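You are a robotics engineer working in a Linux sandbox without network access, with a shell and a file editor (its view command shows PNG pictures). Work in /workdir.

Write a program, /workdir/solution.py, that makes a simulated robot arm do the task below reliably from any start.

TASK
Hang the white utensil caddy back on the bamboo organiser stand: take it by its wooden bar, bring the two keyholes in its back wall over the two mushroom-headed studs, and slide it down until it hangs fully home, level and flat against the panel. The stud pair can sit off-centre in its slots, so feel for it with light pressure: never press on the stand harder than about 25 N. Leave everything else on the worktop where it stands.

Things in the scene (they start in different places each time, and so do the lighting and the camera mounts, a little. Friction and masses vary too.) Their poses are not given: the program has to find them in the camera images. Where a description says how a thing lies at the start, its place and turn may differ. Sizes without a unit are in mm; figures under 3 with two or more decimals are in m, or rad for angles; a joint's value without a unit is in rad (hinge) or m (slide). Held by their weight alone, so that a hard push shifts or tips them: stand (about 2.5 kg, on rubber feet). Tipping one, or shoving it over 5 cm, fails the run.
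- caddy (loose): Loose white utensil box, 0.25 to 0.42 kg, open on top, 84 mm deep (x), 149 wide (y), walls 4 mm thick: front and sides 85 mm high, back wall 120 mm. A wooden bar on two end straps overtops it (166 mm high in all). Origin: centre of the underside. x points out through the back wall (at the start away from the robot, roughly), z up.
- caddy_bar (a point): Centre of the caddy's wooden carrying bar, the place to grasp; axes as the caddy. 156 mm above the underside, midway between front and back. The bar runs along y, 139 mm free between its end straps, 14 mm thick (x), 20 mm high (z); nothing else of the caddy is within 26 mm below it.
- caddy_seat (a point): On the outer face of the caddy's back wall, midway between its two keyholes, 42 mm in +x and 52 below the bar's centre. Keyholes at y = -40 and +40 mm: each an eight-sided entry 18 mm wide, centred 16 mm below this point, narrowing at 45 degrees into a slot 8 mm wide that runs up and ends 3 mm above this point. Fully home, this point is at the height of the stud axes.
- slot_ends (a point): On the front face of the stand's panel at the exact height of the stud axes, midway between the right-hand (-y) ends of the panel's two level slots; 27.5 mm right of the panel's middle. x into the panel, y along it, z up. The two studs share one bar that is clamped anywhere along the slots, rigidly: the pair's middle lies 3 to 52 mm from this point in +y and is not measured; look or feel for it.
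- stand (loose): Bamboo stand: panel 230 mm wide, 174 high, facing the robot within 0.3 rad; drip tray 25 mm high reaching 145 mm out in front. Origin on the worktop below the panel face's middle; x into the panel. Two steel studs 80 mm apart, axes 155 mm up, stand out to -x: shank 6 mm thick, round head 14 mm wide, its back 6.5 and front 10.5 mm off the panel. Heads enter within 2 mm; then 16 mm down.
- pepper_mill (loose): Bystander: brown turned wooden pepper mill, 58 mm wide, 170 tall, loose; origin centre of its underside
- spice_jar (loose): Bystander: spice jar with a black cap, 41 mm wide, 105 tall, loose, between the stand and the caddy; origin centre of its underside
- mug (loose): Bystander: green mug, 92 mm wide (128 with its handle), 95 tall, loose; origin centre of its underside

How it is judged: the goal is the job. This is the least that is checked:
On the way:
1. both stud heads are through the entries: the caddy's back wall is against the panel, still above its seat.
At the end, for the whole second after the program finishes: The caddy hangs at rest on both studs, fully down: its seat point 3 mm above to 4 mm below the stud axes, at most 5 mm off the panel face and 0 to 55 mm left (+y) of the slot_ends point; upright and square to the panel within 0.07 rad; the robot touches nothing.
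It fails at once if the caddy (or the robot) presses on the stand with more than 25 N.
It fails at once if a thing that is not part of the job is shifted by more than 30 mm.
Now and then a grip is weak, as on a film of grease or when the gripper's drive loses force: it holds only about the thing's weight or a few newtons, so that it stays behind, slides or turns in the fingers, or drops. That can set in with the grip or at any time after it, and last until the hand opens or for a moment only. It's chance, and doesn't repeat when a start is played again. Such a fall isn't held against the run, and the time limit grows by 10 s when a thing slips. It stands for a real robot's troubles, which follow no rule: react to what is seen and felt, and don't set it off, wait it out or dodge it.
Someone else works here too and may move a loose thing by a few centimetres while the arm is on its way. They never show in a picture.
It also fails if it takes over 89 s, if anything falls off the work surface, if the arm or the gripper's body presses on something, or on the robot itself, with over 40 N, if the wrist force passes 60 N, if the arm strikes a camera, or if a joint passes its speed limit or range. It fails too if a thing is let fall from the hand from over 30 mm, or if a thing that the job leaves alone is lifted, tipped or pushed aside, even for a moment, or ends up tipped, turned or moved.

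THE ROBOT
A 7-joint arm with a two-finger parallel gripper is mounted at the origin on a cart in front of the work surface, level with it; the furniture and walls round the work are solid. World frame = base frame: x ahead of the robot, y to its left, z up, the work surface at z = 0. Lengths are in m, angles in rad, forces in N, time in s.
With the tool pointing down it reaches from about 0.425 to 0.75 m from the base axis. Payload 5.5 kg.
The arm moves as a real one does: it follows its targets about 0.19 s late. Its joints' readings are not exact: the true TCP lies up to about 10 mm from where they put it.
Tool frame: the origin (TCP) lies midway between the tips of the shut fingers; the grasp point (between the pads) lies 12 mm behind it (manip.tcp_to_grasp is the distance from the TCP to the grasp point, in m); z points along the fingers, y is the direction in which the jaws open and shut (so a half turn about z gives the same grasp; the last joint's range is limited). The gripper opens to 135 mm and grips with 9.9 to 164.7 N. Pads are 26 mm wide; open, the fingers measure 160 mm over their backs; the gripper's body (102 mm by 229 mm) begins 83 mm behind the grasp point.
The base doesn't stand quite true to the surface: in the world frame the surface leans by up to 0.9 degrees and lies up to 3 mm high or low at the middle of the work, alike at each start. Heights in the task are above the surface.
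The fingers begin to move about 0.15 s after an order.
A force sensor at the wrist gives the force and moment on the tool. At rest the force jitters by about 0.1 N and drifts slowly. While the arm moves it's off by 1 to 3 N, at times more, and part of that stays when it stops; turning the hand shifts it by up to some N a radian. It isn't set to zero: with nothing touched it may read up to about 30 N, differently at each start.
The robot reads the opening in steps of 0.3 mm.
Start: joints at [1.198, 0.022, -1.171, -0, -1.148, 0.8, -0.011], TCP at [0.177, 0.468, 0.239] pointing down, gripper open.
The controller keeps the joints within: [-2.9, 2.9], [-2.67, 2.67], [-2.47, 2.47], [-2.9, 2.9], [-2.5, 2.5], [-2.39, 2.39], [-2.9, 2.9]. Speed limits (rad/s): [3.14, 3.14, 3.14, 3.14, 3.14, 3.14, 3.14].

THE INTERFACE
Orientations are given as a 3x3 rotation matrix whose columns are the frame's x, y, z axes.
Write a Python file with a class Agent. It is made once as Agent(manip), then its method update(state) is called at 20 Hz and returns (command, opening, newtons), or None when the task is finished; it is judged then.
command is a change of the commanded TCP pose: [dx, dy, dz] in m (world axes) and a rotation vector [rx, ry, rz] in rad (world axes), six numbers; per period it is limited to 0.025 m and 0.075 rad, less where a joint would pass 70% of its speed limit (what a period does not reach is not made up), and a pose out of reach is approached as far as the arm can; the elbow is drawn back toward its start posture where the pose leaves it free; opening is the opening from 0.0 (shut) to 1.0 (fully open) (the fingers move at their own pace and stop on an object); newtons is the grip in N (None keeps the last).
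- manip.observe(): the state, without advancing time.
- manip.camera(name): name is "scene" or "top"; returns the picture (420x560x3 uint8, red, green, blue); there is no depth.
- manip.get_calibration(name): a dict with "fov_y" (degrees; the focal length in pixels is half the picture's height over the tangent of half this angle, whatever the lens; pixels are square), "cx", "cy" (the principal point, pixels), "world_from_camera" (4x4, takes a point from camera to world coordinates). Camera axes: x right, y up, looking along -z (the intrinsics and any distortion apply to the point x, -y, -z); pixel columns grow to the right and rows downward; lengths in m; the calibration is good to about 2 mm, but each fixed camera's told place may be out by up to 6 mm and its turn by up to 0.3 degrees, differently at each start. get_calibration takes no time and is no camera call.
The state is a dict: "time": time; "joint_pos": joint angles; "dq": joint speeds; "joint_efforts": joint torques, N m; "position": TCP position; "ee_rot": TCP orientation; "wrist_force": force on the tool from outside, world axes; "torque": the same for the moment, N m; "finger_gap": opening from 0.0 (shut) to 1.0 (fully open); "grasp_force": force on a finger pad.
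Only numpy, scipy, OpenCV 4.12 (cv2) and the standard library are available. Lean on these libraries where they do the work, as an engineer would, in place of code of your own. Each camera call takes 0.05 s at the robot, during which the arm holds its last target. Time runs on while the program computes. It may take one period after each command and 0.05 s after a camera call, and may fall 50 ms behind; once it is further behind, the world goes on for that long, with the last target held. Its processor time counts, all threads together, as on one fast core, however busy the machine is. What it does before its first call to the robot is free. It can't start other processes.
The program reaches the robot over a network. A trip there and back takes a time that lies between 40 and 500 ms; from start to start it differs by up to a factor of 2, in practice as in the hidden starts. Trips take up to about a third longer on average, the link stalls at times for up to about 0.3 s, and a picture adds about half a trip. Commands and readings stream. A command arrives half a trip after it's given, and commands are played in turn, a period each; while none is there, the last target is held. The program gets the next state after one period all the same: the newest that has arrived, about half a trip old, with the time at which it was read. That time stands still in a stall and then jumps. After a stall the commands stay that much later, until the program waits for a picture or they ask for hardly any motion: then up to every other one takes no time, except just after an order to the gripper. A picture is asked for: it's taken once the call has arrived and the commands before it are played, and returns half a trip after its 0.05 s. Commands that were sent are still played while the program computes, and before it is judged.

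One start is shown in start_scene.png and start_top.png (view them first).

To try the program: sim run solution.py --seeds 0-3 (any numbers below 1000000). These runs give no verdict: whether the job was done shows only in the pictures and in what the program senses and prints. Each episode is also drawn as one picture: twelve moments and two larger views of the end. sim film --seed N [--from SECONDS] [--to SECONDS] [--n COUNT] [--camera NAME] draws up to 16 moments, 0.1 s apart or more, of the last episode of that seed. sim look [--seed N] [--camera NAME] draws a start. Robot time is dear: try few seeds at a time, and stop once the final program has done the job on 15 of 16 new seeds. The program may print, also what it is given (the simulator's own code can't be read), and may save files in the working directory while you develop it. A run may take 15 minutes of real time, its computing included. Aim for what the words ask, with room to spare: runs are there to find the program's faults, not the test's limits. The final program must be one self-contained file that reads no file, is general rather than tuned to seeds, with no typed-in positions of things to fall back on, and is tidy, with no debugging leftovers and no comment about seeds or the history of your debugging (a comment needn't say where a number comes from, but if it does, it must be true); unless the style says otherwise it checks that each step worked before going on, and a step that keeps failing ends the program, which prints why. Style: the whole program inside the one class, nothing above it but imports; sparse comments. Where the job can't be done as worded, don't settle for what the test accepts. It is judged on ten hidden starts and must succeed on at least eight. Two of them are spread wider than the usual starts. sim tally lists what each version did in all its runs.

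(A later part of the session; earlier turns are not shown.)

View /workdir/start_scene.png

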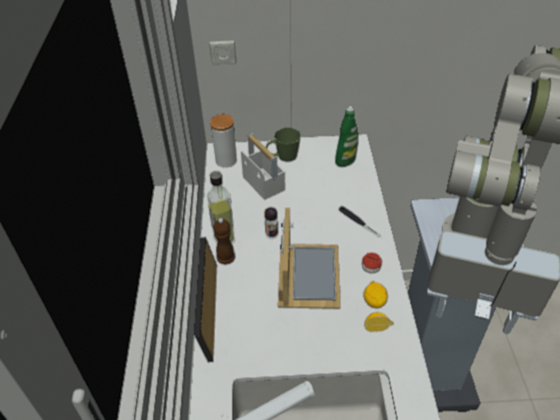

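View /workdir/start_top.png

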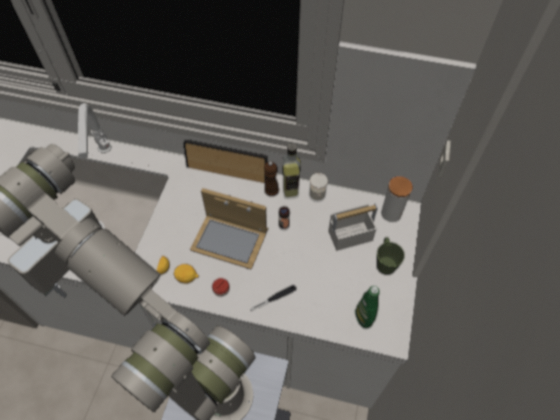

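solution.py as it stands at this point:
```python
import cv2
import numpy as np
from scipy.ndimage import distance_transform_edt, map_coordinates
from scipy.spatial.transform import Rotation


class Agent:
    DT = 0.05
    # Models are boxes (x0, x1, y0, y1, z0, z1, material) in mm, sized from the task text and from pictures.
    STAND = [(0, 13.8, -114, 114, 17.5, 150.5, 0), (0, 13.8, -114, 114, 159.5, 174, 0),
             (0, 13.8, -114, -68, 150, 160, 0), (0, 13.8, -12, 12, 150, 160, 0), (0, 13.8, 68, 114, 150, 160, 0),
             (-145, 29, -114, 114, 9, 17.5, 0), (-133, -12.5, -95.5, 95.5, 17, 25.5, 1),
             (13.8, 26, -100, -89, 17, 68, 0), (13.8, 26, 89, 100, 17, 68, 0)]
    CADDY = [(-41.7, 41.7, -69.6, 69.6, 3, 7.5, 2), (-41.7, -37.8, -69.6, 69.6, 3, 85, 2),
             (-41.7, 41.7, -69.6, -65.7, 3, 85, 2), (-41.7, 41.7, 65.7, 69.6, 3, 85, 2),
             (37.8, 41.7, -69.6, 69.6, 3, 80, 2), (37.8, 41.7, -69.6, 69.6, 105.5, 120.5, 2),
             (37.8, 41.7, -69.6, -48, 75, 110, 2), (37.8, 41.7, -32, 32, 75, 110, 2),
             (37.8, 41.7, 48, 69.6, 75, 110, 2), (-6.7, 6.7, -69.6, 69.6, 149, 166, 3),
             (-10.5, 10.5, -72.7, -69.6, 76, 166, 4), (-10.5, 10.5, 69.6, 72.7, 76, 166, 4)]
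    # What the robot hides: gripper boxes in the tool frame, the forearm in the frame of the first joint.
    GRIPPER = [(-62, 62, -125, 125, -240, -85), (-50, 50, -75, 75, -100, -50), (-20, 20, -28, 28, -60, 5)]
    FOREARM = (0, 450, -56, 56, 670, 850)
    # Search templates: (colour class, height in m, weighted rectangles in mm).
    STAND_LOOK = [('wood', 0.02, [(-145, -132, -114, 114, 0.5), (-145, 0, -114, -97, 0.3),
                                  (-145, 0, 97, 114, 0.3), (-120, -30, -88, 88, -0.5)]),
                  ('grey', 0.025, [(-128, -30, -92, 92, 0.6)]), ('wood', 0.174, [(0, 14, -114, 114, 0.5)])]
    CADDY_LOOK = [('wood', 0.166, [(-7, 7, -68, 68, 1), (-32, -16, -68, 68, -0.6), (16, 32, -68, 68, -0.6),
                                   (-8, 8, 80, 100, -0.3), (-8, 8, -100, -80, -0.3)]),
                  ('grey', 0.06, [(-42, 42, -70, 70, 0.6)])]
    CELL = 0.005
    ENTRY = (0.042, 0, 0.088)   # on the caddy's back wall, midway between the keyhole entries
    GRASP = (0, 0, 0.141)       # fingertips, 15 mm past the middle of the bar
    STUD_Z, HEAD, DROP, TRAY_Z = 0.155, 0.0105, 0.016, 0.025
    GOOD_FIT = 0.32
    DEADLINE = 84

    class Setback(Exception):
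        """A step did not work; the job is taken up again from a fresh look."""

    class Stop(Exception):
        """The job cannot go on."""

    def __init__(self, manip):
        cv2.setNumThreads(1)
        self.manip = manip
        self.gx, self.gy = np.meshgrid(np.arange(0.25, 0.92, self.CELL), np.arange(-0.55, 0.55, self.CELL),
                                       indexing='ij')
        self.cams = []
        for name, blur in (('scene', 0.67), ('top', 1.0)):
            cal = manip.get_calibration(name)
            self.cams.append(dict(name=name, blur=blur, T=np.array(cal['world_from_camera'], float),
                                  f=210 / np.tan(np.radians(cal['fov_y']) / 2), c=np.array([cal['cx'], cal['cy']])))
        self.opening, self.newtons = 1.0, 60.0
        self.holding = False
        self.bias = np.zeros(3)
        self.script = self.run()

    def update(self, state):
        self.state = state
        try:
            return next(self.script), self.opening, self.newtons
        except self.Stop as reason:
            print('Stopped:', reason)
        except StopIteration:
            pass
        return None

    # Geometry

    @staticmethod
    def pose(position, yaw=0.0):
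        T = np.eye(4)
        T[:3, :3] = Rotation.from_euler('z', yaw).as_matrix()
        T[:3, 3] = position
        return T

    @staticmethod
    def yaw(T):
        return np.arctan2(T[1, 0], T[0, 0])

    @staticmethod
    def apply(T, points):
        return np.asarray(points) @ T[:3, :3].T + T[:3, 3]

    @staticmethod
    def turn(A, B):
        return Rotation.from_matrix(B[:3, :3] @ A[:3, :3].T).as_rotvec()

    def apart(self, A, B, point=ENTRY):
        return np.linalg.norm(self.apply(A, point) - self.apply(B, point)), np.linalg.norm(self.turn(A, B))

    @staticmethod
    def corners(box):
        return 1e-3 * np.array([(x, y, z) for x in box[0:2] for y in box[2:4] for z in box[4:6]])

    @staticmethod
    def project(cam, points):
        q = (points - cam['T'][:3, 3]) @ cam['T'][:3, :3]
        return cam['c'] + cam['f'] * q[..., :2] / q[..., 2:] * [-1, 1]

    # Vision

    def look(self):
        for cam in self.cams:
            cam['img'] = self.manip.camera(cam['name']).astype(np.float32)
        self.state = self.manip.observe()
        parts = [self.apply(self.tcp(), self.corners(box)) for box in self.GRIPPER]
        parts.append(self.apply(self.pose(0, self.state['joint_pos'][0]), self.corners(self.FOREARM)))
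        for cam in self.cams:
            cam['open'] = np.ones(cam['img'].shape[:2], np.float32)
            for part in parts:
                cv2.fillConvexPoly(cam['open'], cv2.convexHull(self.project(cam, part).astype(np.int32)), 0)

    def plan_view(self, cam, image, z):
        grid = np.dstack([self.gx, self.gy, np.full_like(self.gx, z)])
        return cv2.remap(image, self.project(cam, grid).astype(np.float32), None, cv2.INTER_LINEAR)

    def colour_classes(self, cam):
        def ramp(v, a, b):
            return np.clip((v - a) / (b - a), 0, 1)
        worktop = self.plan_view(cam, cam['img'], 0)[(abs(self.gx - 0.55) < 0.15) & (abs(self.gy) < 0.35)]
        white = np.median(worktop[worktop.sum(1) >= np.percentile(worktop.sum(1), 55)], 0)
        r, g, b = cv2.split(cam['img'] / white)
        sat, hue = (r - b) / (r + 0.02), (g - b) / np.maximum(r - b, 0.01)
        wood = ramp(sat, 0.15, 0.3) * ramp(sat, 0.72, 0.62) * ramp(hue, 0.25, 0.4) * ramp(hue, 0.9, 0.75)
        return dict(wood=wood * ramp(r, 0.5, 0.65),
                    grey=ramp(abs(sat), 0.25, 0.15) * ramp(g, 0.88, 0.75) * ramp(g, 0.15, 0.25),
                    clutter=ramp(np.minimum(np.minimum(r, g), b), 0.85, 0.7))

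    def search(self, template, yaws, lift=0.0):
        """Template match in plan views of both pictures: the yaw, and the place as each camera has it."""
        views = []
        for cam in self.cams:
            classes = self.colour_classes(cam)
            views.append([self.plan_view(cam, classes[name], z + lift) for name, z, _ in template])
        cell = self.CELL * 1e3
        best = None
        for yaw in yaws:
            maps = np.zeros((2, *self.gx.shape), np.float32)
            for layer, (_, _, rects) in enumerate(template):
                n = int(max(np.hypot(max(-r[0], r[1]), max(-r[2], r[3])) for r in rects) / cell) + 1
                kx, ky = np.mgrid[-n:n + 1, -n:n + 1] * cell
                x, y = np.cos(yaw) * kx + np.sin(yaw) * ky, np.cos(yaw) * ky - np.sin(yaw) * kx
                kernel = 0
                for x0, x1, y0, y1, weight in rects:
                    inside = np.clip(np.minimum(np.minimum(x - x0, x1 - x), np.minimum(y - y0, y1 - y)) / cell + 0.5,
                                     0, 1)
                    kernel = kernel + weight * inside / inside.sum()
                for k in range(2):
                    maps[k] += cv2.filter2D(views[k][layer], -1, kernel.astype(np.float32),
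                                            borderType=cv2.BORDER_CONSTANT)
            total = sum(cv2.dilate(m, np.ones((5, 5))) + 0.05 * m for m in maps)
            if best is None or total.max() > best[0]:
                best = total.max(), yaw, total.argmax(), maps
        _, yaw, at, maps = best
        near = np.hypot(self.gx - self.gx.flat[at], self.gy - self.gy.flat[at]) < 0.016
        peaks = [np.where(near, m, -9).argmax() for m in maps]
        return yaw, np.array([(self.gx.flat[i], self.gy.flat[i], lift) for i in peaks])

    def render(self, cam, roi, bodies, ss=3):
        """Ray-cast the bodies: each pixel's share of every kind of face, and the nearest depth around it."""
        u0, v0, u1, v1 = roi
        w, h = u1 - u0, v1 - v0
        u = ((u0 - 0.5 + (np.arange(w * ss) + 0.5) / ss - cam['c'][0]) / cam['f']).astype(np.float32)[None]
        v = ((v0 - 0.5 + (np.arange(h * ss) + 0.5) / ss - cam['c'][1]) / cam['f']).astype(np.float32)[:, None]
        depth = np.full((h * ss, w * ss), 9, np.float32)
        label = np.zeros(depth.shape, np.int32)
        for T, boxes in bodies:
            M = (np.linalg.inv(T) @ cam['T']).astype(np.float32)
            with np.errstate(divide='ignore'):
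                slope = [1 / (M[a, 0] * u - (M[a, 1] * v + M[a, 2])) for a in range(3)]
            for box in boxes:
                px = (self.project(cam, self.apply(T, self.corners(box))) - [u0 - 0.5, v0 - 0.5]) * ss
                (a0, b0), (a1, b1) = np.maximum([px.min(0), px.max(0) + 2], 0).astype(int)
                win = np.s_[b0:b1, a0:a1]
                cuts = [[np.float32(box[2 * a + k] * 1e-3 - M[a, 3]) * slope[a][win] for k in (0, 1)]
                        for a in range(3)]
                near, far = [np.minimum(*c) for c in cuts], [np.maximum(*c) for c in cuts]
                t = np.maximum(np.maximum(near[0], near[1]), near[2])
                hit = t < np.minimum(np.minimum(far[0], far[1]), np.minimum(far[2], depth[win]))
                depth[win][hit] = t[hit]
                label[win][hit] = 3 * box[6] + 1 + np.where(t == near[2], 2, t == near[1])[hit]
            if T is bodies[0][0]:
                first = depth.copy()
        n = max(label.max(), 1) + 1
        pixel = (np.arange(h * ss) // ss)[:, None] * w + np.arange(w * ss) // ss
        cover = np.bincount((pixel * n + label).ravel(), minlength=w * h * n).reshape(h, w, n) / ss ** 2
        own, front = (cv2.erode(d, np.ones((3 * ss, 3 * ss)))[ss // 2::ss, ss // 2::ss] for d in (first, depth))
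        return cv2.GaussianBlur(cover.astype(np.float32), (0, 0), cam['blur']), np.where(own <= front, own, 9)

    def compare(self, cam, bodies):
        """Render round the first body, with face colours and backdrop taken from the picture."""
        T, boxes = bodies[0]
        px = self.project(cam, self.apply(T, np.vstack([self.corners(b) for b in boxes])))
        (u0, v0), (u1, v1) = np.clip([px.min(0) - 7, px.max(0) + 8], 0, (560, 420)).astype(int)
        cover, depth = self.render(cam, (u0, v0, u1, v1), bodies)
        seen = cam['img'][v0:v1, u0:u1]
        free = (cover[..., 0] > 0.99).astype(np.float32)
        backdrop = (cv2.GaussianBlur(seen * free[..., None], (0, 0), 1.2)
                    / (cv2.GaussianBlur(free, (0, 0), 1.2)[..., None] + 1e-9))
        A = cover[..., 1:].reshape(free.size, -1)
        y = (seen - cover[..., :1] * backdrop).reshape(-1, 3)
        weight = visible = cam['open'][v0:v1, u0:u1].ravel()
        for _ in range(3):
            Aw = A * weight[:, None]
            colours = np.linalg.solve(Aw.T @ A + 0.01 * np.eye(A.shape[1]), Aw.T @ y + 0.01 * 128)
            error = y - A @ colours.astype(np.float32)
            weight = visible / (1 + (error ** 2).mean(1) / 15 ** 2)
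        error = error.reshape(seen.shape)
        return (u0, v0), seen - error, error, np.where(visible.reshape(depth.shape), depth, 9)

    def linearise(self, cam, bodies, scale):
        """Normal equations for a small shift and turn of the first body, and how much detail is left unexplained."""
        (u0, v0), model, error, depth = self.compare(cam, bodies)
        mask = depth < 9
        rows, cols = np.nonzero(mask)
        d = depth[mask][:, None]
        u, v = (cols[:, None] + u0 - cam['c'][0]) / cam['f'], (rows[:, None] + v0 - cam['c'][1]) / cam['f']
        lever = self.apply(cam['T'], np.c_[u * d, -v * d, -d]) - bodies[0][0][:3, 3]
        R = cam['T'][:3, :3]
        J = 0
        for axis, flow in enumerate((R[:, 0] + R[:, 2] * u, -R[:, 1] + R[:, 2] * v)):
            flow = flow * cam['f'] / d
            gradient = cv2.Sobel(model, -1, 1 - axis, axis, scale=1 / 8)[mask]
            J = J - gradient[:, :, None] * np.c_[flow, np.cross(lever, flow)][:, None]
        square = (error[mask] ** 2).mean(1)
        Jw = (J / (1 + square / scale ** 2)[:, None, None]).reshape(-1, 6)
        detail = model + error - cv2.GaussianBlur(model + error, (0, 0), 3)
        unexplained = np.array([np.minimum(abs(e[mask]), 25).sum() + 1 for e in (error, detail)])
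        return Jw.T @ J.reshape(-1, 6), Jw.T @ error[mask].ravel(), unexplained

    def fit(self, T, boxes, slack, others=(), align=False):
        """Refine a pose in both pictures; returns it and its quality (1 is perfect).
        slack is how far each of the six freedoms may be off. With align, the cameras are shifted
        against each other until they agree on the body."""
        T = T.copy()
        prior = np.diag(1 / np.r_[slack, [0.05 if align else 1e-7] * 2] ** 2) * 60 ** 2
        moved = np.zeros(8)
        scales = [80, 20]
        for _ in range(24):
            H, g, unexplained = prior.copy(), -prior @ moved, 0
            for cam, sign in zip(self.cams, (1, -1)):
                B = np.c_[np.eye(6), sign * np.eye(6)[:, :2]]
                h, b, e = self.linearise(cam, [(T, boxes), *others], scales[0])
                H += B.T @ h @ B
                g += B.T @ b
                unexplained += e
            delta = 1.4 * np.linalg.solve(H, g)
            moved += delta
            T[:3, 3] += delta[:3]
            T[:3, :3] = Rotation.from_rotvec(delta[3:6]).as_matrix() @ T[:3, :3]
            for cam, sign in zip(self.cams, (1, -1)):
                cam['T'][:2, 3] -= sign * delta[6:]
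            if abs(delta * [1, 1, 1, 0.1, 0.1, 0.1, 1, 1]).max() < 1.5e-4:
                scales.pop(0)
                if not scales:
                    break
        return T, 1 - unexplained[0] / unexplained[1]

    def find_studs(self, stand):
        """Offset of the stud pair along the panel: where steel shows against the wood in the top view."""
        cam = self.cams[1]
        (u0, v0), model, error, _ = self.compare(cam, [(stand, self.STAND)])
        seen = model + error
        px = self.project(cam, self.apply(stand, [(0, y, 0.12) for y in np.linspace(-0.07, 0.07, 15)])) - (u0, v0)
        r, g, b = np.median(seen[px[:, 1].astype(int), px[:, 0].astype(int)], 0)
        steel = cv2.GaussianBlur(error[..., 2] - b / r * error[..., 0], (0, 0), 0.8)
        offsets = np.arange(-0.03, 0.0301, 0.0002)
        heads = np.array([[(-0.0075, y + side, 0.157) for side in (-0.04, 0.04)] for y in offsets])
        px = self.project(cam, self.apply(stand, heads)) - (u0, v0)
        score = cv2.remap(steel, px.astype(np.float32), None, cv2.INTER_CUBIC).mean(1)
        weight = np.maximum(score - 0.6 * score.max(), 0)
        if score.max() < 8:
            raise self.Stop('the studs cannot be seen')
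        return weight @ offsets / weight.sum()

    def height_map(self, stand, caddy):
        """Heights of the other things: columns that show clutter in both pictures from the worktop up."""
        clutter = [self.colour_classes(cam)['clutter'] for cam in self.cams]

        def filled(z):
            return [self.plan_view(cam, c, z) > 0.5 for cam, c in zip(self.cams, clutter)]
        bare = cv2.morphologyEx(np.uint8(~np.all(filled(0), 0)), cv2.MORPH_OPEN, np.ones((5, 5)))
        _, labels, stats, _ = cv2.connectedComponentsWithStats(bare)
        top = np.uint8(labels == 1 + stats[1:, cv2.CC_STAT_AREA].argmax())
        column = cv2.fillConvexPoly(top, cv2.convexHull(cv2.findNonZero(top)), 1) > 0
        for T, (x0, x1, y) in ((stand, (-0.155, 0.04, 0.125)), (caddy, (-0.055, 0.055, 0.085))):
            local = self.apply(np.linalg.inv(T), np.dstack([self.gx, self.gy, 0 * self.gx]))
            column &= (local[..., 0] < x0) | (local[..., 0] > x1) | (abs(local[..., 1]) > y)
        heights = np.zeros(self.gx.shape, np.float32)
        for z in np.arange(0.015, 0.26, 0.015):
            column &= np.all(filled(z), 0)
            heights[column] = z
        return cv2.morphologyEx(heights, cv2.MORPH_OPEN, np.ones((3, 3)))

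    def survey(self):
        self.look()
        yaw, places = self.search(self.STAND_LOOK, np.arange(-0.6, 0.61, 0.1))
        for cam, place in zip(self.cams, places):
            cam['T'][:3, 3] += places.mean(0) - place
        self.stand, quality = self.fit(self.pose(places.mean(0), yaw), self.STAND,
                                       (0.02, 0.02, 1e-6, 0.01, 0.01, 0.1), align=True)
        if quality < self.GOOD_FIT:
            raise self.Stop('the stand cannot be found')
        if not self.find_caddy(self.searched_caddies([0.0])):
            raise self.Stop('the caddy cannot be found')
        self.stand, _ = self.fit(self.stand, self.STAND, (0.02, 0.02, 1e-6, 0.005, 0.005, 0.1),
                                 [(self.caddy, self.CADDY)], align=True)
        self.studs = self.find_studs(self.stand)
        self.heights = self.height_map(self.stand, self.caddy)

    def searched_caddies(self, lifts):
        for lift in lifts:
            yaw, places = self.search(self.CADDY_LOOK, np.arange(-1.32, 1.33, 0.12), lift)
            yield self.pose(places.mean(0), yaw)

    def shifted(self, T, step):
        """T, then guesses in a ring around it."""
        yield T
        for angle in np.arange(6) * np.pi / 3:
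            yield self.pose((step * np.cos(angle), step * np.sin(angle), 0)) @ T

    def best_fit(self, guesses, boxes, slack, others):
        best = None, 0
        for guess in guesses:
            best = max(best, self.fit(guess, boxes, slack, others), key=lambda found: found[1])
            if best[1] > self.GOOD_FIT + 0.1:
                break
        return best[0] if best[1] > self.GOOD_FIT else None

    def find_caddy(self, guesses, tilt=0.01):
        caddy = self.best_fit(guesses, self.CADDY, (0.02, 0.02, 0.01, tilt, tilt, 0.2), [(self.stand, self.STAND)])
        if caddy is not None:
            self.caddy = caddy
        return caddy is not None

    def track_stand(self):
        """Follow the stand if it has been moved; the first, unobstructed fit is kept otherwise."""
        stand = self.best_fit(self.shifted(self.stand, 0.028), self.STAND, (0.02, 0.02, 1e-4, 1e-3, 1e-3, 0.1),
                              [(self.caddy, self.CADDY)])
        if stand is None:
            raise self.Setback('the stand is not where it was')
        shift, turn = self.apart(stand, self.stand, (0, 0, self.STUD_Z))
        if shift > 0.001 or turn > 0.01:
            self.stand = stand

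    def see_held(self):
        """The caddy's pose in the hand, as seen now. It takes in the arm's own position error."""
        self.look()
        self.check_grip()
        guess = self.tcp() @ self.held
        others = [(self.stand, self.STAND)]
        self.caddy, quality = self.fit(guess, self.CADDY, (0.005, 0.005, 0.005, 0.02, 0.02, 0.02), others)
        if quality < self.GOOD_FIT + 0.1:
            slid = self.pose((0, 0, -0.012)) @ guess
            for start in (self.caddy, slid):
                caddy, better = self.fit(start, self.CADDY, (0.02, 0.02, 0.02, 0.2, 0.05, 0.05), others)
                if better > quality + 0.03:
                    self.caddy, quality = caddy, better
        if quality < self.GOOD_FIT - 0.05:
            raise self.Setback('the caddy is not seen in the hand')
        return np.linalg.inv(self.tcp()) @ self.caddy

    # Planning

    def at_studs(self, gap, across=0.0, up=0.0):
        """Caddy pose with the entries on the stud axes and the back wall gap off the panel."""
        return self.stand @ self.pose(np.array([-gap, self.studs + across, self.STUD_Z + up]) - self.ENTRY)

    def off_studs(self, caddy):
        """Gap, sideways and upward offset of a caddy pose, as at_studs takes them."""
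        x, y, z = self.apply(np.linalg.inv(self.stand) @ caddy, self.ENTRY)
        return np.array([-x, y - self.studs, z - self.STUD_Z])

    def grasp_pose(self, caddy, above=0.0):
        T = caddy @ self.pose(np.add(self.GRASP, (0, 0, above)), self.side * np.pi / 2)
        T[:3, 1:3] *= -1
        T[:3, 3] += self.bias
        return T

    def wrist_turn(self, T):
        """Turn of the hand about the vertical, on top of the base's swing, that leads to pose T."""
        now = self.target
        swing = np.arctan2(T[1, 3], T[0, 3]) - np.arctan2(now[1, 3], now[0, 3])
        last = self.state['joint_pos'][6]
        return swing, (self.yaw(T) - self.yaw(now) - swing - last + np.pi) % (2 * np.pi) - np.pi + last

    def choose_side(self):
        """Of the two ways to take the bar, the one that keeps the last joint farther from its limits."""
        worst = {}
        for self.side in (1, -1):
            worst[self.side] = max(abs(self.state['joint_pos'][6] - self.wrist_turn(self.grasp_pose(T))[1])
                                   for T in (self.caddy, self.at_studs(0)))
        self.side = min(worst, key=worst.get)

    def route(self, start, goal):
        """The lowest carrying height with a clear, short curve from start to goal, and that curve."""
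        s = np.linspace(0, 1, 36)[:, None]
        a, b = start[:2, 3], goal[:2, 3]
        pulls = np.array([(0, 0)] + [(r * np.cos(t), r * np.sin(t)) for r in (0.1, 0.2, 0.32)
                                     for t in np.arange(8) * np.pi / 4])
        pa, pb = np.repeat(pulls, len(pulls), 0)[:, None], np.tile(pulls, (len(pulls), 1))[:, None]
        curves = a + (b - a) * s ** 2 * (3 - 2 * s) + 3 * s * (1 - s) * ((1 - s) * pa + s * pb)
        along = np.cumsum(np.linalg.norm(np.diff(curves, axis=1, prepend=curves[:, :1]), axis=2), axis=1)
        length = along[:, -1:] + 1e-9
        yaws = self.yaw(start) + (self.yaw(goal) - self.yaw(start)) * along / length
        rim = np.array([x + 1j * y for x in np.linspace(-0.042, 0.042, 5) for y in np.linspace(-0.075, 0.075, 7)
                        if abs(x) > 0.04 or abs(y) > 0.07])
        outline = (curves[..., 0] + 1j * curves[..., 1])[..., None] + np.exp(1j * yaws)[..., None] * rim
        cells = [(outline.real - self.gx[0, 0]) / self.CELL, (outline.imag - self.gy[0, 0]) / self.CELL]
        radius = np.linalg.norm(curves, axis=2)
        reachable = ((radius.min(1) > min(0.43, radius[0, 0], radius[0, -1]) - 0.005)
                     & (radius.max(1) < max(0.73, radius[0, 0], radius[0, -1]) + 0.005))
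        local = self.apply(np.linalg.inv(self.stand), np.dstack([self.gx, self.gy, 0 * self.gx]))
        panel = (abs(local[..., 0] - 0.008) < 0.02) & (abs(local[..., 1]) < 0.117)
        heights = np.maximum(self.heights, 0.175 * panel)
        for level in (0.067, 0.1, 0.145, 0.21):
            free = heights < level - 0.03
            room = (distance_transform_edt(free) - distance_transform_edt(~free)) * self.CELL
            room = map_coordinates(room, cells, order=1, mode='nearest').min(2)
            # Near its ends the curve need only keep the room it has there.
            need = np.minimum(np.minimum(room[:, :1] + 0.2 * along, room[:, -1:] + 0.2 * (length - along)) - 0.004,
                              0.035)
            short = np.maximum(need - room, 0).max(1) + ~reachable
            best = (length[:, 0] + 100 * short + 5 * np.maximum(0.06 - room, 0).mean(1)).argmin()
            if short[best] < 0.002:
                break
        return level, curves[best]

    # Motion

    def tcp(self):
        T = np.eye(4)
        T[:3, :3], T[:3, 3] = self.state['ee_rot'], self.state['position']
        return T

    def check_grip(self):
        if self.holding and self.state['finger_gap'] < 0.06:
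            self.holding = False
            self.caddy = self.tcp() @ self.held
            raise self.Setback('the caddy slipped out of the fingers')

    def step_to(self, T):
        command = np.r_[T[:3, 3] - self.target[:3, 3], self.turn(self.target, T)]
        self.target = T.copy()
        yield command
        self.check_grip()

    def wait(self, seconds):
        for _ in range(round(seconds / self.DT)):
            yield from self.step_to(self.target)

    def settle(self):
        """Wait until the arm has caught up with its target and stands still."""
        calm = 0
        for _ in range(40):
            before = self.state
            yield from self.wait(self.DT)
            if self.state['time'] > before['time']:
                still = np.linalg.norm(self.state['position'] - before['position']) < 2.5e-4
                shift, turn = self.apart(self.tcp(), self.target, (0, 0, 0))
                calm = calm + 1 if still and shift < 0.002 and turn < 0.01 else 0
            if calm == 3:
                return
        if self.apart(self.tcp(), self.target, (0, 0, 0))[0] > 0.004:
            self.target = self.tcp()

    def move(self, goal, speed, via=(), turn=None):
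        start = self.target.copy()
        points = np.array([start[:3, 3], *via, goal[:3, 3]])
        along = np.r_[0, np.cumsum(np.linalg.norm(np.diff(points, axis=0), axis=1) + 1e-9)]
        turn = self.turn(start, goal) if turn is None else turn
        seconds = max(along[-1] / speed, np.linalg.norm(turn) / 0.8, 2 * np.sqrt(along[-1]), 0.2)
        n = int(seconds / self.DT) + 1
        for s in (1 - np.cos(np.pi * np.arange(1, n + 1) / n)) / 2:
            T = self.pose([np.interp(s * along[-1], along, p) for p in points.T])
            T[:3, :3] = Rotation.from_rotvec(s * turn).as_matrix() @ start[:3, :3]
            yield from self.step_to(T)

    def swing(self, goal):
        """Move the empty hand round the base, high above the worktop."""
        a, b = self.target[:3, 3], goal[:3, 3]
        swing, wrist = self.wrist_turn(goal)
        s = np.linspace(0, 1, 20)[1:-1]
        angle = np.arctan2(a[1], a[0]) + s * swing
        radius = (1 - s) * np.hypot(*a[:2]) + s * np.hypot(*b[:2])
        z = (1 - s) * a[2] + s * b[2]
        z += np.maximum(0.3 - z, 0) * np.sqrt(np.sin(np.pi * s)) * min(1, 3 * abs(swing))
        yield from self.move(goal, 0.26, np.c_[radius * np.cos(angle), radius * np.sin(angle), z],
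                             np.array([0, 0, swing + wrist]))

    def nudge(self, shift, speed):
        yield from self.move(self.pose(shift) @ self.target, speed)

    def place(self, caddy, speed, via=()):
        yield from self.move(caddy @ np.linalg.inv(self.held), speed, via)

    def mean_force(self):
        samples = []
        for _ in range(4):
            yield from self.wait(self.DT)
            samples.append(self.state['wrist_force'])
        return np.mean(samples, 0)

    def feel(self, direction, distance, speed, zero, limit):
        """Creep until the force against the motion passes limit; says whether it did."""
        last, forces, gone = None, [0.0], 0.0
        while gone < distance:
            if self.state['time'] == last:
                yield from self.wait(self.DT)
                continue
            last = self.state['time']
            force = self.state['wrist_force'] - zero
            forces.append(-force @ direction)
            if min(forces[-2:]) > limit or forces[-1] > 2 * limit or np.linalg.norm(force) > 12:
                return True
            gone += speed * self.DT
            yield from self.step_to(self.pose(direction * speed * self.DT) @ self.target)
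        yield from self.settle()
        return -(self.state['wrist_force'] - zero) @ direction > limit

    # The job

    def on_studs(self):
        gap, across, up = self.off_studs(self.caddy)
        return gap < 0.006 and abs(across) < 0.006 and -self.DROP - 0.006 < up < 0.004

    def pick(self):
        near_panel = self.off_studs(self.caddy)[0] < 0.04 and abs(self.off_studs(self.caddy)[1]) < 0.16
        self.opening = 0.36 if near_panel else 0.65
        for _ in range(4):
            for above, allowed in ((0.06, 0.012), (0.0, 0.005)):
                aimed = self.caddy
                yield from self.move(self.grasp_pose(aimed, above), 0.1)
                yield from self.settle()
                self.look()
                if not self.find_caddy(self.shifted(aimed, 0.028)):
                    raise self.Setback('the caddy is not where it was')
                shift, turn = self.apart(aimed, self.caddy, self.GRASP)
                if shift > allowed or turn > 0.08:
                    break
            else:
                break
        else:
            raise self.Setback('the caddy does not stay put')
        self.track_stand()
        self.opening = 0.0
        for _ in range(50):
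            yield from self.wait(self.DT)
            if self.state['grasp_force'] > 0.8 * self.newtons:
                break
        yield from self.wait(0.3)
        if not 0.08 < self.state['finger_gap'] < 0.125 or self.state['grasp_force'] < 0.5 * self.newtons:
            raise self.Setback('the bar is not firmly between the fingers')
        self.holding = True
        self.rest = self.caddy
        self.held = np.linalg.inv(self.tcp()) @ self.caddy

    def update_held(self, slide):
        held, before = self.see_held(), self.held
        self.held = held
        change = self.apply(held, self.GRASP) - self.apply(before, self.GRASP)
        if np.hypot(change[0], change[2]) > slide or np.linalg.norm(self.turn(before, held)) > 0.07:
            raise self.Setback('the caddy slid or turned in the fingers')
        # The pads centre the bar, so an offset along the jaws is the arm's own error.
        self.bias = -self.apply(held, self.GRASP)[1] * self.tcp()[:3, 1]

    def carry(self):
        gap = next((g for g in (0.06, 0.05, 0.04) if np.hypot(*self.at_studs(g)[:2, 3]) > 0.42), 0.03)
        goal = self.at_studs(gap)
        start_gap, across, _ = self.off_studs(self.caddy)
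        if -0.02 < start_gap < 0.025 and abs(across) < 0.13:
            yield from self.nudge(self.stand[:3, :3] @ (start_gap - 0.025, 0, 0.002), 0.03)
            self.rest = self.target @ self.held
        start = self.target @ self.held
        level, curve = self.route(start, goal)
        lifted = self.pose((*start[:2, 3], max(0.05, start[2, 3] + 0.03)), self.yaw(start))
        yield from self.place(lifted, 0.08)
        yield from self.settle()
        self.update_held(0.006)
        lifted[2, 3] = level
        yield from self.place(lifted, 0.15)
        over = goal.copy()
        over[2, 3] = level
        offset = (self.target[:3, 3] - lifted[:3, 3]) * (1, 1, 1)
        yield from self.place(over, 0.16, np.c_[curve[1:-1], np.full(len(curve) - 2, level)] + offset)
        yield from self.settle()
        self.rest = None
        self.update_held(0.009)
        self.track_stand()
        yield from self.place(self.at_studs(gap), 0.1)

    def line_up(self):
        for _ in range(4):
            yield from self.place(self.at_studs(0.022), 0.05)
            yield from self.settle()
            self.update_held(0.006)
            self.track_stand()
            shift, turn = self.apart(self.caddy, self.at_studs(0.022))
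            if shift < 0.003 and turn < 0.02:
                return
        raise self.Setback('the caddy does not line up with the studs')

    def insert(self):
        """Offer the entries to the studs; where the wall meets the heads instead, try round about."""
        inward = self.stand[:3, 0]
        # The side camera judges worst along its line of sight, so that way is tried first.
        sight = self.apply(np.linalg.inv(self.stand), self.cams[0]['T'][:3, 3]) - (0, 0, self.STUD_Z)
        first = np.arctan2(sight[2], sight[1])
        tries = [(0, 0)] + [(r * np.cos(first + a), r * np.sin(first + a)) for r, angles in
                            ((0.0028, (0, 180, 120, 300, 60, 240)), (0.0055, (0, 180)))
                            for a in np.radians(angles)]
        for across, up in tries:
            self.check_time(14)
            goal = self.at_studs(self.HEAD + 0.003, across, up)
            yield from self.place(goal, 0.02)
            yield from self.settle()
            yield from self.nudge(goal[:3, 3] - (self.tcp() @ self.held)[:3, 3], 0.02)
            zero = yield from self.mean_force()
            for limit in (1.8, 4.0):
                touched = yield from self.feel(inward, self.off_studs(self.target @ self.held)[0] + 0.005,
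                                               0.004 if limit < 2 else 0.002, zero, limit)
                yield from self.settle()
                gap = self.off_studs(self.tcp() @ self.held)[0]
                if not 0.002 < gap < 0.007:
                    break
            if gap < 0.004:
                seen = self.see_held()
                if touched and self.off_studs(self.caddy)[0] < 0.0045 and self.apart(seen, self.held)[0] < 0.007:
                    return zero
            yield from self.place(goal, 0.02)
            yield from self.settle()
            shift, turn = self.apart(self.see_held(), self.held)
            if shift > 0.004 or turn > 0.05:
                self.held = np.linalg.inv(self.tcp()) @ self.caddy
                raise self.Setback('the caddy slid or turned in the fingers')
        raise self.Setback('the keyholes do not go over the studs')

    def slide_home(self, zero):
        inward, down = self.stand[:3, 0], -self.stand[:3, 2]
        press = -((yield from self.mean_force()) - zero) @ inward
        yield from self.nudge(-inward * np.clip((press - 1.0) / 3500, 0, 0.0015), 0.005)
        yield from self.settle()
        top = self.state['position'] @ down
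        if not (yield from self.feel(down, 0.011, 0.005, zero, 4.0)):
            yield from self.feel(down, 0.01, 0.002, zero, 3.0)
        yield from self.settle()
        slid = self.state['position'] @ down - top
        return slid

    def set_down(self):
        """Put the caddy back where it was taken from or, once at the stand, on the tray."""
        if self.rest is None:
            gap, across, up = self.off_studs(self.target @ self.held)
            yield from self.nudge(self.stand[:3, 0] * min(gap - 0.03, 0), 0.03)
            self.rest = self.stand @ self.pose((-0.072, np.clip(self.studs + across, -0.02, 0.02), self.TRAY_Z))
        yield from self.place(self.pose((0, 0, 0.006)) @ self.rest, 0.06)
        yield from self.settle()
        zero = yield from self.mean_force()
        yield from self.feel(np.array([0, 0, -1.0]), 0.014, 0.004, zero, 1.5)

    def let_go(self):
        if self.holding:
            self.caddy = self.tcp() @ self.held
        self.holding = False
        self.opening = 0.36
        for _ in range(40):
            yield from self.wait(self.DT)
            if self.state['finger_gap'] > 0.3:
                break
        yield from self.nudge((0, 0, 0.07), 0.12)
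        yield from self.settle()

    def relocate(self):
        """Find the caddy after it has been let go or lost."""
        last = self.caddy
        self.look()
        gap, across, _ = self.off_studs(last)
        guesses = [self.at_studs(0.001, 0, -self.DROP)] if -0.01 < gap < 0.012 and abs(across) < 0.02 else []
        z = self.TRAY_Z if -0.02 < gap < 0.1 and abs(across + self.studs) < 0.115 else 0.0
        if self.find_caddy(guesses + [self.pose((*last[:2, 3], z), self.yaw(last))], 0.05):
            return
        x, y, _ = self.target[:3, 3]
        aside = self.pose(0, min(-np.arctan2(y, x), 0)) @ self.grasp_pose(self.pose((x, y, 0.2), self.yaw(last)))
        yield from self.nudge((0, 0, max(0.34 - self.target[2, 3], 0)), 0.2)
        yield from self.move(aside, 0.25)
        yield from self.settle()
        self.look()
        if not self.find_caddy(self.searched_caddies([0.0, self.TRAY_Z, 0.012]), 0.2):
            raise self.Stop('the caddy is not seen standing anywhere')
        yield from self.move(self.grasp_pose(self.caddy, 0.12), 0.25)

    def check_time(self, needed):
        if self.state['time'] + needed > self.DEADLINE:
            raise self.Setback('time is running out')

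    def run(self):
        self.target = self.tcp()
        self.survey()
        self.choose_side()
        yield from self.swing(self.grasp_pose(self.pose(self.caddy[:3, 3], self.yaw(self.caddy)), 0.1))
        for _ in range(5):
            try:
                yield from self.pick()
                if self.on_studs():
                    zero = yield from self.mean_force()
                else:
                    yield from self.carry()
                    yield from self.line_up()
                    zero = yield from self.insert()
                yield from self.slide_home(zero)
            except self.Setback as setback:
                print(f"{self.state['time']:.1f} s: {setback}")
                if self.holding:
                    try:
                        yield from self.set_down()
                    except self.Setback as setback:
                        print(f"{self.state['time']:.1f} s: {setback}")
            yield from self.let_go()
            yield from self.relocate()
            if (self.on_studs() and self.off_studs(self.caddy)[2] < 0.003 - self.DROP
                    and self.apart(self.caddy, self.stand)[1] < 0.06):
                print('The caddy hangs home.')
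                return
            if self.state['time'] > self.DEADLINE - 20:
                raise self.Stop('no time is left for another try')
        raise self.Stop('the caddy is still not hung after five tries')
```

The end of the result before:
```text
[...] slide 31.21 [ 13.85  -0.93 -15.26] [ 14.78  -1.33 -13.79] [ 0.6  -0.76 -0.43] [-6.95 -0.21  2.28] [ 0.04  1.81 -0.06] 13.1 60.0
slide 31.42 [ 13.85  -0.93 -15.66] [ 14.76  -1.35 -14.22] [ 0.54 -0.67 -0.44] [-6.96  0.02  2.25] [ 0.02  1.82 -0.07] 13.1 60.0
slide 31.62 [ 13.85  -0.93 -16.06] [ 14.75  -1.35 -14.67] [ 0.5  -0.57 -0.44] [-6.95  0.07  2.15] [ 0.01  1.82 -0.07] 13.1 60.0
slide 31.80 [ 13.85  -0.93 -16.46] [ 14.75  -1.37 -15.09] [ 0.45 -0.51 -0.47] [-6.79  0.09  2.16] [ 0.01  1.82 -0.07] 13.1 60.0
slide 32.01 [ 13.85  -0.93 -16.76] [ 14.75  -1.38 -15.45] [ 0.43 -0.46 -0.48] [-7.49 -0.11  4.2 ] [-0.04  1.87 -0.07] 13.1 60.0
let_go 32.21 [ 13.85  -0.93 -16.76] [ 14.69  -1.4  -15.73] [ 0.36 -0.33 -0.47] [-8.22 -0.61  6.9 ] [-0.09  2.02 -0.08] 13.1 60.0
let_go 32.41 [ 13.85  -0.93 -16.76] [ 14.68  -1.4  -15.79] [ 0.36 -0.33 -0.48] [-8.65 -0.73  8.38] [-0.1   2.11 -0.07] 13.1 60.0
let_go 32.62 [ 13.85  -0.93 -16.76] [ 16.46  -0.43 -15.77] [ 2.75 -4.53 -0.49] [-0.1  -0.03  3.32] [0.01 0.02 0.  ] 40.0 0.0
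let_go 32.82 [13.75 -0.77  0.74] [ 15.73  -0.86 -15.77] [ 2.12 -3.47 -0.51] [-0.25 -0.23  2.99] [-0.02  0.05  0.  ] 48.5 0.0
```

```bash
cd /workdir; python3 - <<'E'
s=open('solution.py').read()
a=s.index("    def feel("); b=s.index("    # The job")
s=s[:a]+'''    def feel(self, direction, distance, speed, zero, limit, ease=None):
        """Creep until the force against the motion passes limit; says whether it did.
        Along ease the hand gives way to any pressure meanwhile."""
        last, forces, gone = None, [0.0], 0.0
        while gone < distance:
            if self.state['time'] == last:
                yield from self.wait(self.DT)
                continue
            last = self.state['time']
            force = self.state['wrist_force'] - zero
            forces.append(-force @ direction)
            if min(forces[-2:]) > limit or forces[-1] > 1.5 * limit or np.linalg.norm(force) > 12:
                lead = (self.target[:3, 3] - self.state['position']) @ direction
                yield from self.step_to(self.pose(-direction * np.clip(lead, 0, 0.003)) @ self.target)
                return True
            gone += speed * self.DT
            shift = direction * speed * self.DT
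            if ease is not None and abs(force @ ease) > 1.2:
                shift = shift + ease * np.sign(force @ ease) * 5e-5
            yield from self.step_to(self.pose(shift) @ self.target)
        return False

'''+s[b:]
s=s.replace("offset = (self.target[:3, 3] - lifted[:3, 3]) * (1, 1, 1)","offset = self.target[:3, 3] - lifted[:3, 3]")
a=s.index("        for across, up in tries:"); b=s.index("    def let_go(")
s=s[:a]+'''        for across, up in tries:
            if self.state['time'] > self.deadline - 14:
                raise self.Setback('time is running out')
            yield from self.place(self.at_studs(self.HEAD + 0.007, across, up), 0.02)
            yield from self.settle()
            zero = yield from self.mean_force()
            yield from self.press_in(zero)
            seen = self.see_held()
            if self.gap() < 0.004 and self.on_studs():
                return zero
            if not (yield from self.withdraw(zero)):
                return zero
            shift, turn = self.apart(seen, self.held)
            if shift > 0.005 or turn > 0.06:
                self.held = self.see_held()
                raise self.Setback('the caddy slid or turned in the fingers')
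        raise self.Setback('the keyholes do not go over the studs')

    def press_in(self, zero):
        """Advance until the back wall meets the panel or the stud heads."""
        inward = self.stand[:3, 0]
        if not (yield from self.feel(inward, self.gap() - 0.002, 0.004, zero, 1.3)):
            yield from self.feel(inward, 0.008, 0.0015, zero, 1.0)
        if 0.003 < self.gap() < 0.008:
            # A head is rubbing on the rim of its entry.
            yield from self.feel(inward, self.gap() + 0.003, 0.0015, zero, 3.5)

    def withdraw(self, zero):
        """Back away from the studs; False if the caddy turns out to be hooked on them."""
        hooked = yield from self.feel(-self.stand[:3, 0], self.HEAD + 0.005 - self.gap(), 0.005, zero, 2.5)
        yield from self.settle()
        return not hooked

    def slide_home(self, zero):
        inward, down = self.stand[:3, 0], -self.stand[:3, 2]
        for _ in range(3):
            yield from self.nudge(-inward * 0.001, 0.005)
            left = self.off_studs(self.caddy)[2] + self.DROP
            seated = yield from self.feel(down, left - 0.003, 0.005, zero, 3.5, inward)
            if not seated:
                seated = yield from self.feel(down, 0.009, 0.0015, zero, 2.5, inward)
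            self.see_held()
            if self.on_studs() and abs(self.off_studs(self.caddy)[2] + self.DROP) < 0.003:
                return
            if not seated or not self.on_studs():
                break
            yield from self.nudge(-down * 0.0015, 0.005)
            yield from self.feel(inward, 0.005, 0.0015, zero, 2.0)
        raise self.Setback('the caddy does not slide home')

    def set_down(self):
        """Put the caddy back where it was taken from or, once at the stand, on the tray."""
        yield from self.settle()
        if self.rest is None:
            zero = yield from self.mean_force()
            if self.gap() < self.HEAD and not (yield from self.withdraw(zero)):
                return
            yield from self.nudge(self.stand[:3, 0] * min(self.gap() - 0.03, 0), 0.03)
            self.rest = self.stand @ self.pose((-0.072, np.clip(self.studs, -0.02, 0.02), self.TRAY_Z))
        yield from self.place(self.pose((0, 0, 0.008)) @ self.rest, 0.06)
        yield from self.settle()
        zero = yield from self.mean_force()
        yield from self.feel(np.array([0, 0, -1.0]), 0.016, 0.004, zero, 1.5)

'''+s[b:]
s=s.replace('''    def pick(self):''','''    def gap(self):
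        return self.off_studs(self.tcp() @ self.held)[0]

    def pick(self):''')
a=s.index("    def check_time("); b=s.index("    def run(")
s=s[:a]+s[b:]
s=s.replace("    DEADLINE = 84\n","").replace("self.DEADLINE - 20","self.deadline - 20").replace("        self.holding = False\n        self.bias","        self.holding = False\n        self.deadline = 86\n        self.bias")
s=s.replace("""            self.holding = False
            self.caddy = self.tcp() @ self.held
            raise""","""            self.holding = False
            self.deadline = 96
            self.caddy = self.tcp() @ self.held
            raise""")
s=s.replace("""                if self.on_studs():
                    zero""","""                if self.on_studs():
                    self.rest = None
                    zero""")
s=s.replace("        inward = self.stand[:3, 0]\n        # The side","        # The side")
open('solution.py','w').write(s)
d=open('dbg.txt').read()
d=d.replace("def feel(s,d,dist,sp,zero,lim):","def feel(s,d,dist,sp,zero,lim,*a):").replace("feel(d,dist,sp,zero,lim)\n","feel(d,dist,sp,zero,lim,*a)\n").replace("        s.P('  feel'","        if r or sp<.003: s.P('  feel'").replace(" s.P('slid',r and round(r*1e3,1),'F',(s.state['wrist_force']-z)@s.stand[:3,:3]);","")
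open('dbg.txt','w').write(d)
E
cat solution.py dbg.txt > ex.py; sim run ex.py --seeds 5-10 | grep -v -e drawn -e printed:
```

```text
seed 5: ran (34.73 s, 2.76 s of it while the program computed)
  peaks (forces smoothed over 0.04 s; joint_speed as a share of its limit): {'wrist_N': 4.84, 'joint_speed': 0.21}
    0.3 471_164 stand [ 471.1 -164.3] -0.13 caddy [564.4 291.4   1.6] -0.42 studs 23.5 S0.46 C0.62 S0.46
    8.2 level 0.21
    9.9 carry held [-0.2 -4.7  0.3] drot [-15.   -0.8  -6.6] off [-76.5 427.7 -17.8] [   0.3    7.5 -280.8] C0.72 C0.72 S0.44 C0.72
    14.9 carry held [ 1.2 -2.3 -5.2] drot [ -7.8 -10.3  16.4] off [ 34.9  -0.4 147.5] [ 12.9   7.3 -16.3] C0.68
    17.9 line_up held [ 1.3 -0.4 -4.1] drot [ 1.8  0.6 -2.1] off [22.8  0.1 -0.4] [-0.2 -3.8  2.2] S0.48 C0.64
    24.3   feel [ 1. -0. -0.] True off [0.4 0.4 0.4] F [-2.4  0.2  0.1]
    24.7 insert held [ 1.7 -0.4 -3.7] drot [-5.3 -4.7  3.9] off [ 0.5  0.  -0.3] [ 6.7  4.8 -4.2] S0.50 C0.63
    30.7   feel [-0.  0. -1.] True off [  1.5   0.2 -16.3] F [-0.   0.1  3.9]
    31.1 slide held [ 1.5 -0.  -4.3] drot [ 4.3 -2.7  1.3] off [  1.7   0.1 -16.1] [ 3.4 -4.9 -1.4] C0.64
    33.2 reloc off [  2.6  -0.2 -16.6] [ -2.7 -22.6  -5.2] C0.60
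    The caddy hangs home.
seed 6: ran (35.19 s, 3.1 s of it while the program computed)
  peaks (forces smoothed over 0.04 s; joint_speed as a share of its limit): {'wrist_N': 4.36, 'joint_speed': 0.22}
    0.3 657_176 stand [657.8 176.7] -0.07 caddy [ 591.2 -233.1   -3.1] 0.07 studs -18.4 S0.58 C0.77 S0.58
    9.6 level 0.067
    11.3 carry held [-0.6  2.5  0.1] drot [12.1  2.1  0.8] off [  -5.  -388.2  -15.3] [ -1.6   5.3 140.5] C0.77 C0.81 S0.57 C0.78
    15.5 carry held [-1.4  4.2 -0.7] drot [-2.6 -5.3 -2.7] off [58.  -0.7  0.8] [-6.8 -2.   2.6] C0.68
    17.9 line_up held [-1.   3.5  0. ] drot [-4.1 -7.3 -4.1] off [22.3  0.4  0. ] [-8.9 -3.3  4.1] S0.59 C0.65
    24.4   feel [ 1. -0. -0.] True off [0.8 0.2 0.4] F [-1.8 -0.4  0.3]
    24.8 insert held [-2.1  3.8  0.1] drot [ 3.9  8.3 -1.6] off [ 0.7 -0.4  0.1] [7.  4.4 1.8] S0.61 C0.63
    30.8   feel [-0.  0. -1.] True off [  1.9   0.4 -16.3] F [-0.4  0.1  3.1]
    31.3 slide held [-1.8  3.7  0.4] drot [-6.9  8.3 -5.8] off [  1.3   0.3 -16.6] [ 6.6 -7.8  5.8] C0.62
    33.5 reloc off [  2.5   0.2 -16.1] [  1.2 -23.8   2.6] C0.64
    The caddy hangs home.
seed 7: ran (41.39 s, 3.18 s of it while the program computed)
  peaks (forces smoothed over 0.04 s; joint_speed as a share of its limit): {'wrist_N': 7.82, 'joint_speed': 0.3}
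    0.4 646_250 stand [ 646.5 -250.5] -0.16 caddy [517.2 200.5   3.7] -0.12 studs -1.5 S0.63 C0.55 S0.62
    8.1 level 0.067
    9.8 carry held [0.4 2.1 0.8] drot [ 3.1 -0.7  6.4] off [160.2 427.8 -19.1] [-3.4 -8.3 24.8] C0.68 C0.65 S0.60 C0.66
    14.3 carry held [-1.2  5.9  3. ] drot [  0.2   4.  -14.4] off [63.8  2.2 -2.1] [-2.9  0.1 14.3] C0.67
    16.5 line_up held [-0.5  5.6  2.9] drot [-4.6 -1.  -0.4] off [21.6  0.1  0.6] [3.4 3.6 0.6] S0.66 C0.65
    23.5   feel [ 1. -0. -0.] True off [-0.1  0.1  0.5] F [-1.3  0.1 -0. ]
    24.0 insert held [-0.9  6.3  2.9] drot [ 5.  -2.9 -0.9] off [0.2 0.7 0.6] [ 3.  -4.9  0.5] S0.65 C0.67
    26.5   feel [-0.  0. -1.] True off [ 0.5  1.  -7.2] F [-1.5 -3.9  6.1]
    27.0 slide held [-0.8  6.3  2.9] drot [8.2 4.6 3. ] off [ 0.7  0.9 -7.6] [-4.6 -9.2 -2.5] C0.67
    28.7   feel [ 1. -0. -0.] True off [-0.1  1.  -6.1] F [-1.6  0.3 -0.9]
    29.8   feel [-0.  0. -1.] True off [ 1.5  0.7 -7.8] F [-0.3 -4.2  4.8]
    30.3 slide held [-0.8  6.3  3.1] drot [9.4 2.  0.8] off [ 1.6  0.1 -9.3] [-2.1 -7.  -1.2] C0.69
    32.4   feel [ 1. -0. -0.] True off [-0.8 -0.6 -5.2] F [-2.4  0.2  0.6]
    33.5   feel [-0.  0. -1.] True off [ 0.2  0.5 -7.5] F [-1. -3.  4.]
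    34.1 slide held [-0.8  6.4  3. ] drot [8.3 3.8 3. ] off [ 0.6  0.4 -7.9] [-3.9 -8.9 -3.7] C0.68
    35.7   feel [ 1. -0. -0.] True off [-0.2  0.9 -5.5] F [-1.8  0.1 -0.5]
    35.7 s: the caddy does not slide home
    37.5   feel [-1.  0.  0.] True off [ 1.9  1.7 -5.6] F [ 3.9 -0.2 -0.6]
    39.9 reloc off [  1.8  -2.1 -16.6] [  2.2 -20.7  -7. ] C0.62
    The caddy hangs home.
seed 8: ran (40.13 s, 2.84 s of it while the program computed)
  peaks (forces smoothed over 0.04 s; joint_speed as a share of its limit): {'wrist_N': 4.67, 'joint_speed': 0.2}; upsets: ['caddy was moved 16 mm at 8.0 s']
    0.5 657_216 stand [658.  216.5] 0.17 caddy [ 646.1 -154.6   -1.8] -0.07 studs -1.3 S0.49 C0.67 S0.49
    14.1 level 0.067
    15.9 carry held [-0.8 -1.5 -0.1] drot [-2.5 -2.8 -1. ] off [  24.7 -359.8  -15.6] [  -6.3   -6.4 -235.5] C0.66 C0.64 C0.66 C0.65 S0.49 C0.77
    20.0 carry held [-0.6  0.7  0.6] drot [ 2.5 -1.   3.7] off [57.7  0.1 -0.8] [-2.9  2.1 -3.8] C0.71
    22.4 line_up held [-0.5  0.8  0.9] drot [ 4.1 -2.3 -1.4] off [21.9  0.6  0.2] [-3.5  3.6  1.7] S0.52 C0.69
    29.4   feel [ 1.  0. -0.] True off [0.1 0.5 0.4] F [-1.6 -0.   0.3]
    29.9 insert held [-0.8  0.1  2. ] drot [ 2.1  2.1 -0.2] off [ 0.9 -0.4 -0.8] [-0.4  3.2 -0.1] S0.53 C0.66
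    35.9   feel [-0.  0. -1.] True off [  1.3   0.8 -15.8] F [-0.6 -2.6  3.3]
    36.4 slide held [-1.5  0.3  1.9] drot [-5.5  3.   0.2] off [  1.5  -0.  -16.8] [ 3.2 -5.1  0.3] C0.68
    38.6 reloc off [  2.6   0.1 -16.2] [  6.8 -17.7   2.5] C0.68
    The caddy hangs home.
seed 9: ran (40.14 s, 2.96 s of it while the program computed)
  peaks (forces smoothed over 0.04 s; joint_speed as a share of its limit): {'wrist_N': 4.24, 'joint_speed': 0.2}; upsets: ['caddy was moved 22 mm at 6.4 s']
    0.4 529_141 stand [ 529.7 -141.4] 0.16 caddy [509.1 101.1   2.9] 0.63 studs -2.9 S0.46 C0.76 S0.51
    13.0 level 0.21
    14.8 carry held [0.4 3.2 0.1] drot [15.8 -6.2  4.3] off [-38.4 260.  -19.2] [-23.2   8.8 464.2] C0.75 C0.77 C0.76 C0.76 S0.51 C0.77
    18.7 carry held [3.3 2.6 2.3] drot [ 1.4  6.6 -1.5] off [ 60.1   5.  141.4] [4.9 2.  1.6] C0.64
    22.2 line_up held [3.  1.6 2.2] drot [-2.4 -2.6 -3.9] off [22.6 -0.   0.7] [-3.5 -3.   3.8] S0.55 C0.69
    29.3   feel [1. 0. 0.] True off [-0.7  0.6  0.4] F [-2.5 -0.5  0.5]
    29.7 insert held [3.6 1.1 2.4] drot [ 0.4 -1.6 -0. ] off [-0.   0.7  0.2] [-3.   0.8 -0.1] S0.58 C0.71
    36.0   feel [-0.  0. -1.] True off [  0.7  -0.1 -17. ] F [-0.6 -0.9  3.6]
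    36.7 slide held [3.6 1.3 2.2] drot [-4.2 -0.9  2.6] off [  0.8   0.2 -17. ] [-1.8 -4.8 -3.1] C0.73
    38.7 reloc off [  2.1  -0.3 -17.3] [  5.3 -15.6  -2.8] C0.60
    The caddy hangs home.
seed 10: ran (35.32 s, 1.97 s of it while the program computed)
  peaks (forces smoothed over 0.04 s; joint_speed as a share of its limit): {'wrist_N': 4.3, 'joint_speed': 0.27}
    0.4 589_220 stand [589.5 220. ] -0.21 caddy [ 500.5 -308.5   -5.6] -0.09 studs 21.5 S0.61 C0.72 S0.61
    9.7 level 0.067
    11.4 carry held [ 0.7  3.7 -0. ] drot [ 5.7 -8.2  1.7] off [ -61.2 -551.3  -11.1] [ -0.5 -16.1 117.8] C0.74 C0.75 S0.60 C0.77
    16.5 carry held [ 0.3 -2.4 -2.9] drot [ 5.7 11.9 -5.4] off [53.5  0.4  2.4] [-11.5  -3.5   5.5] C0.64
    18.6 line_up held [ 0.1 -2.4 -3.1] drot [-0.4  0.7  4.2] off [22.   0.4  0.7] [ 0.6  0.3 -4.2] S0.63 C0.64
    25.3   feel [ 1. -0. -0.] True off [-0.1  0.   0.5] F [-1.7  0.1  0.2]
    25.7 insert held [ 0.7 -1.7 -2.4] drot [ 3.2 -2.1  3.1] off [ 0.3 -0.7 -0.1] [ 1.8 -3.1 -3.2] S0.64 C0.69
    31.1   feel [-0.  0. -1.] True off [  1.1   0.6 -15.2] F [ 0.  -0.6  3.5]
    31.5 slide held [ 1.1 -2.1 -2.6] drot [9.2 0.3 1.7] off [  1.2   0.1 -15.4] [ 0.  -9.5 -1. ] C0.67
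    33.8 reloc off [  2.2   0.7 -14.8] [ -5.4 -26.4  -3.5] C0.66
    The caddy hangs home.
6 run
```

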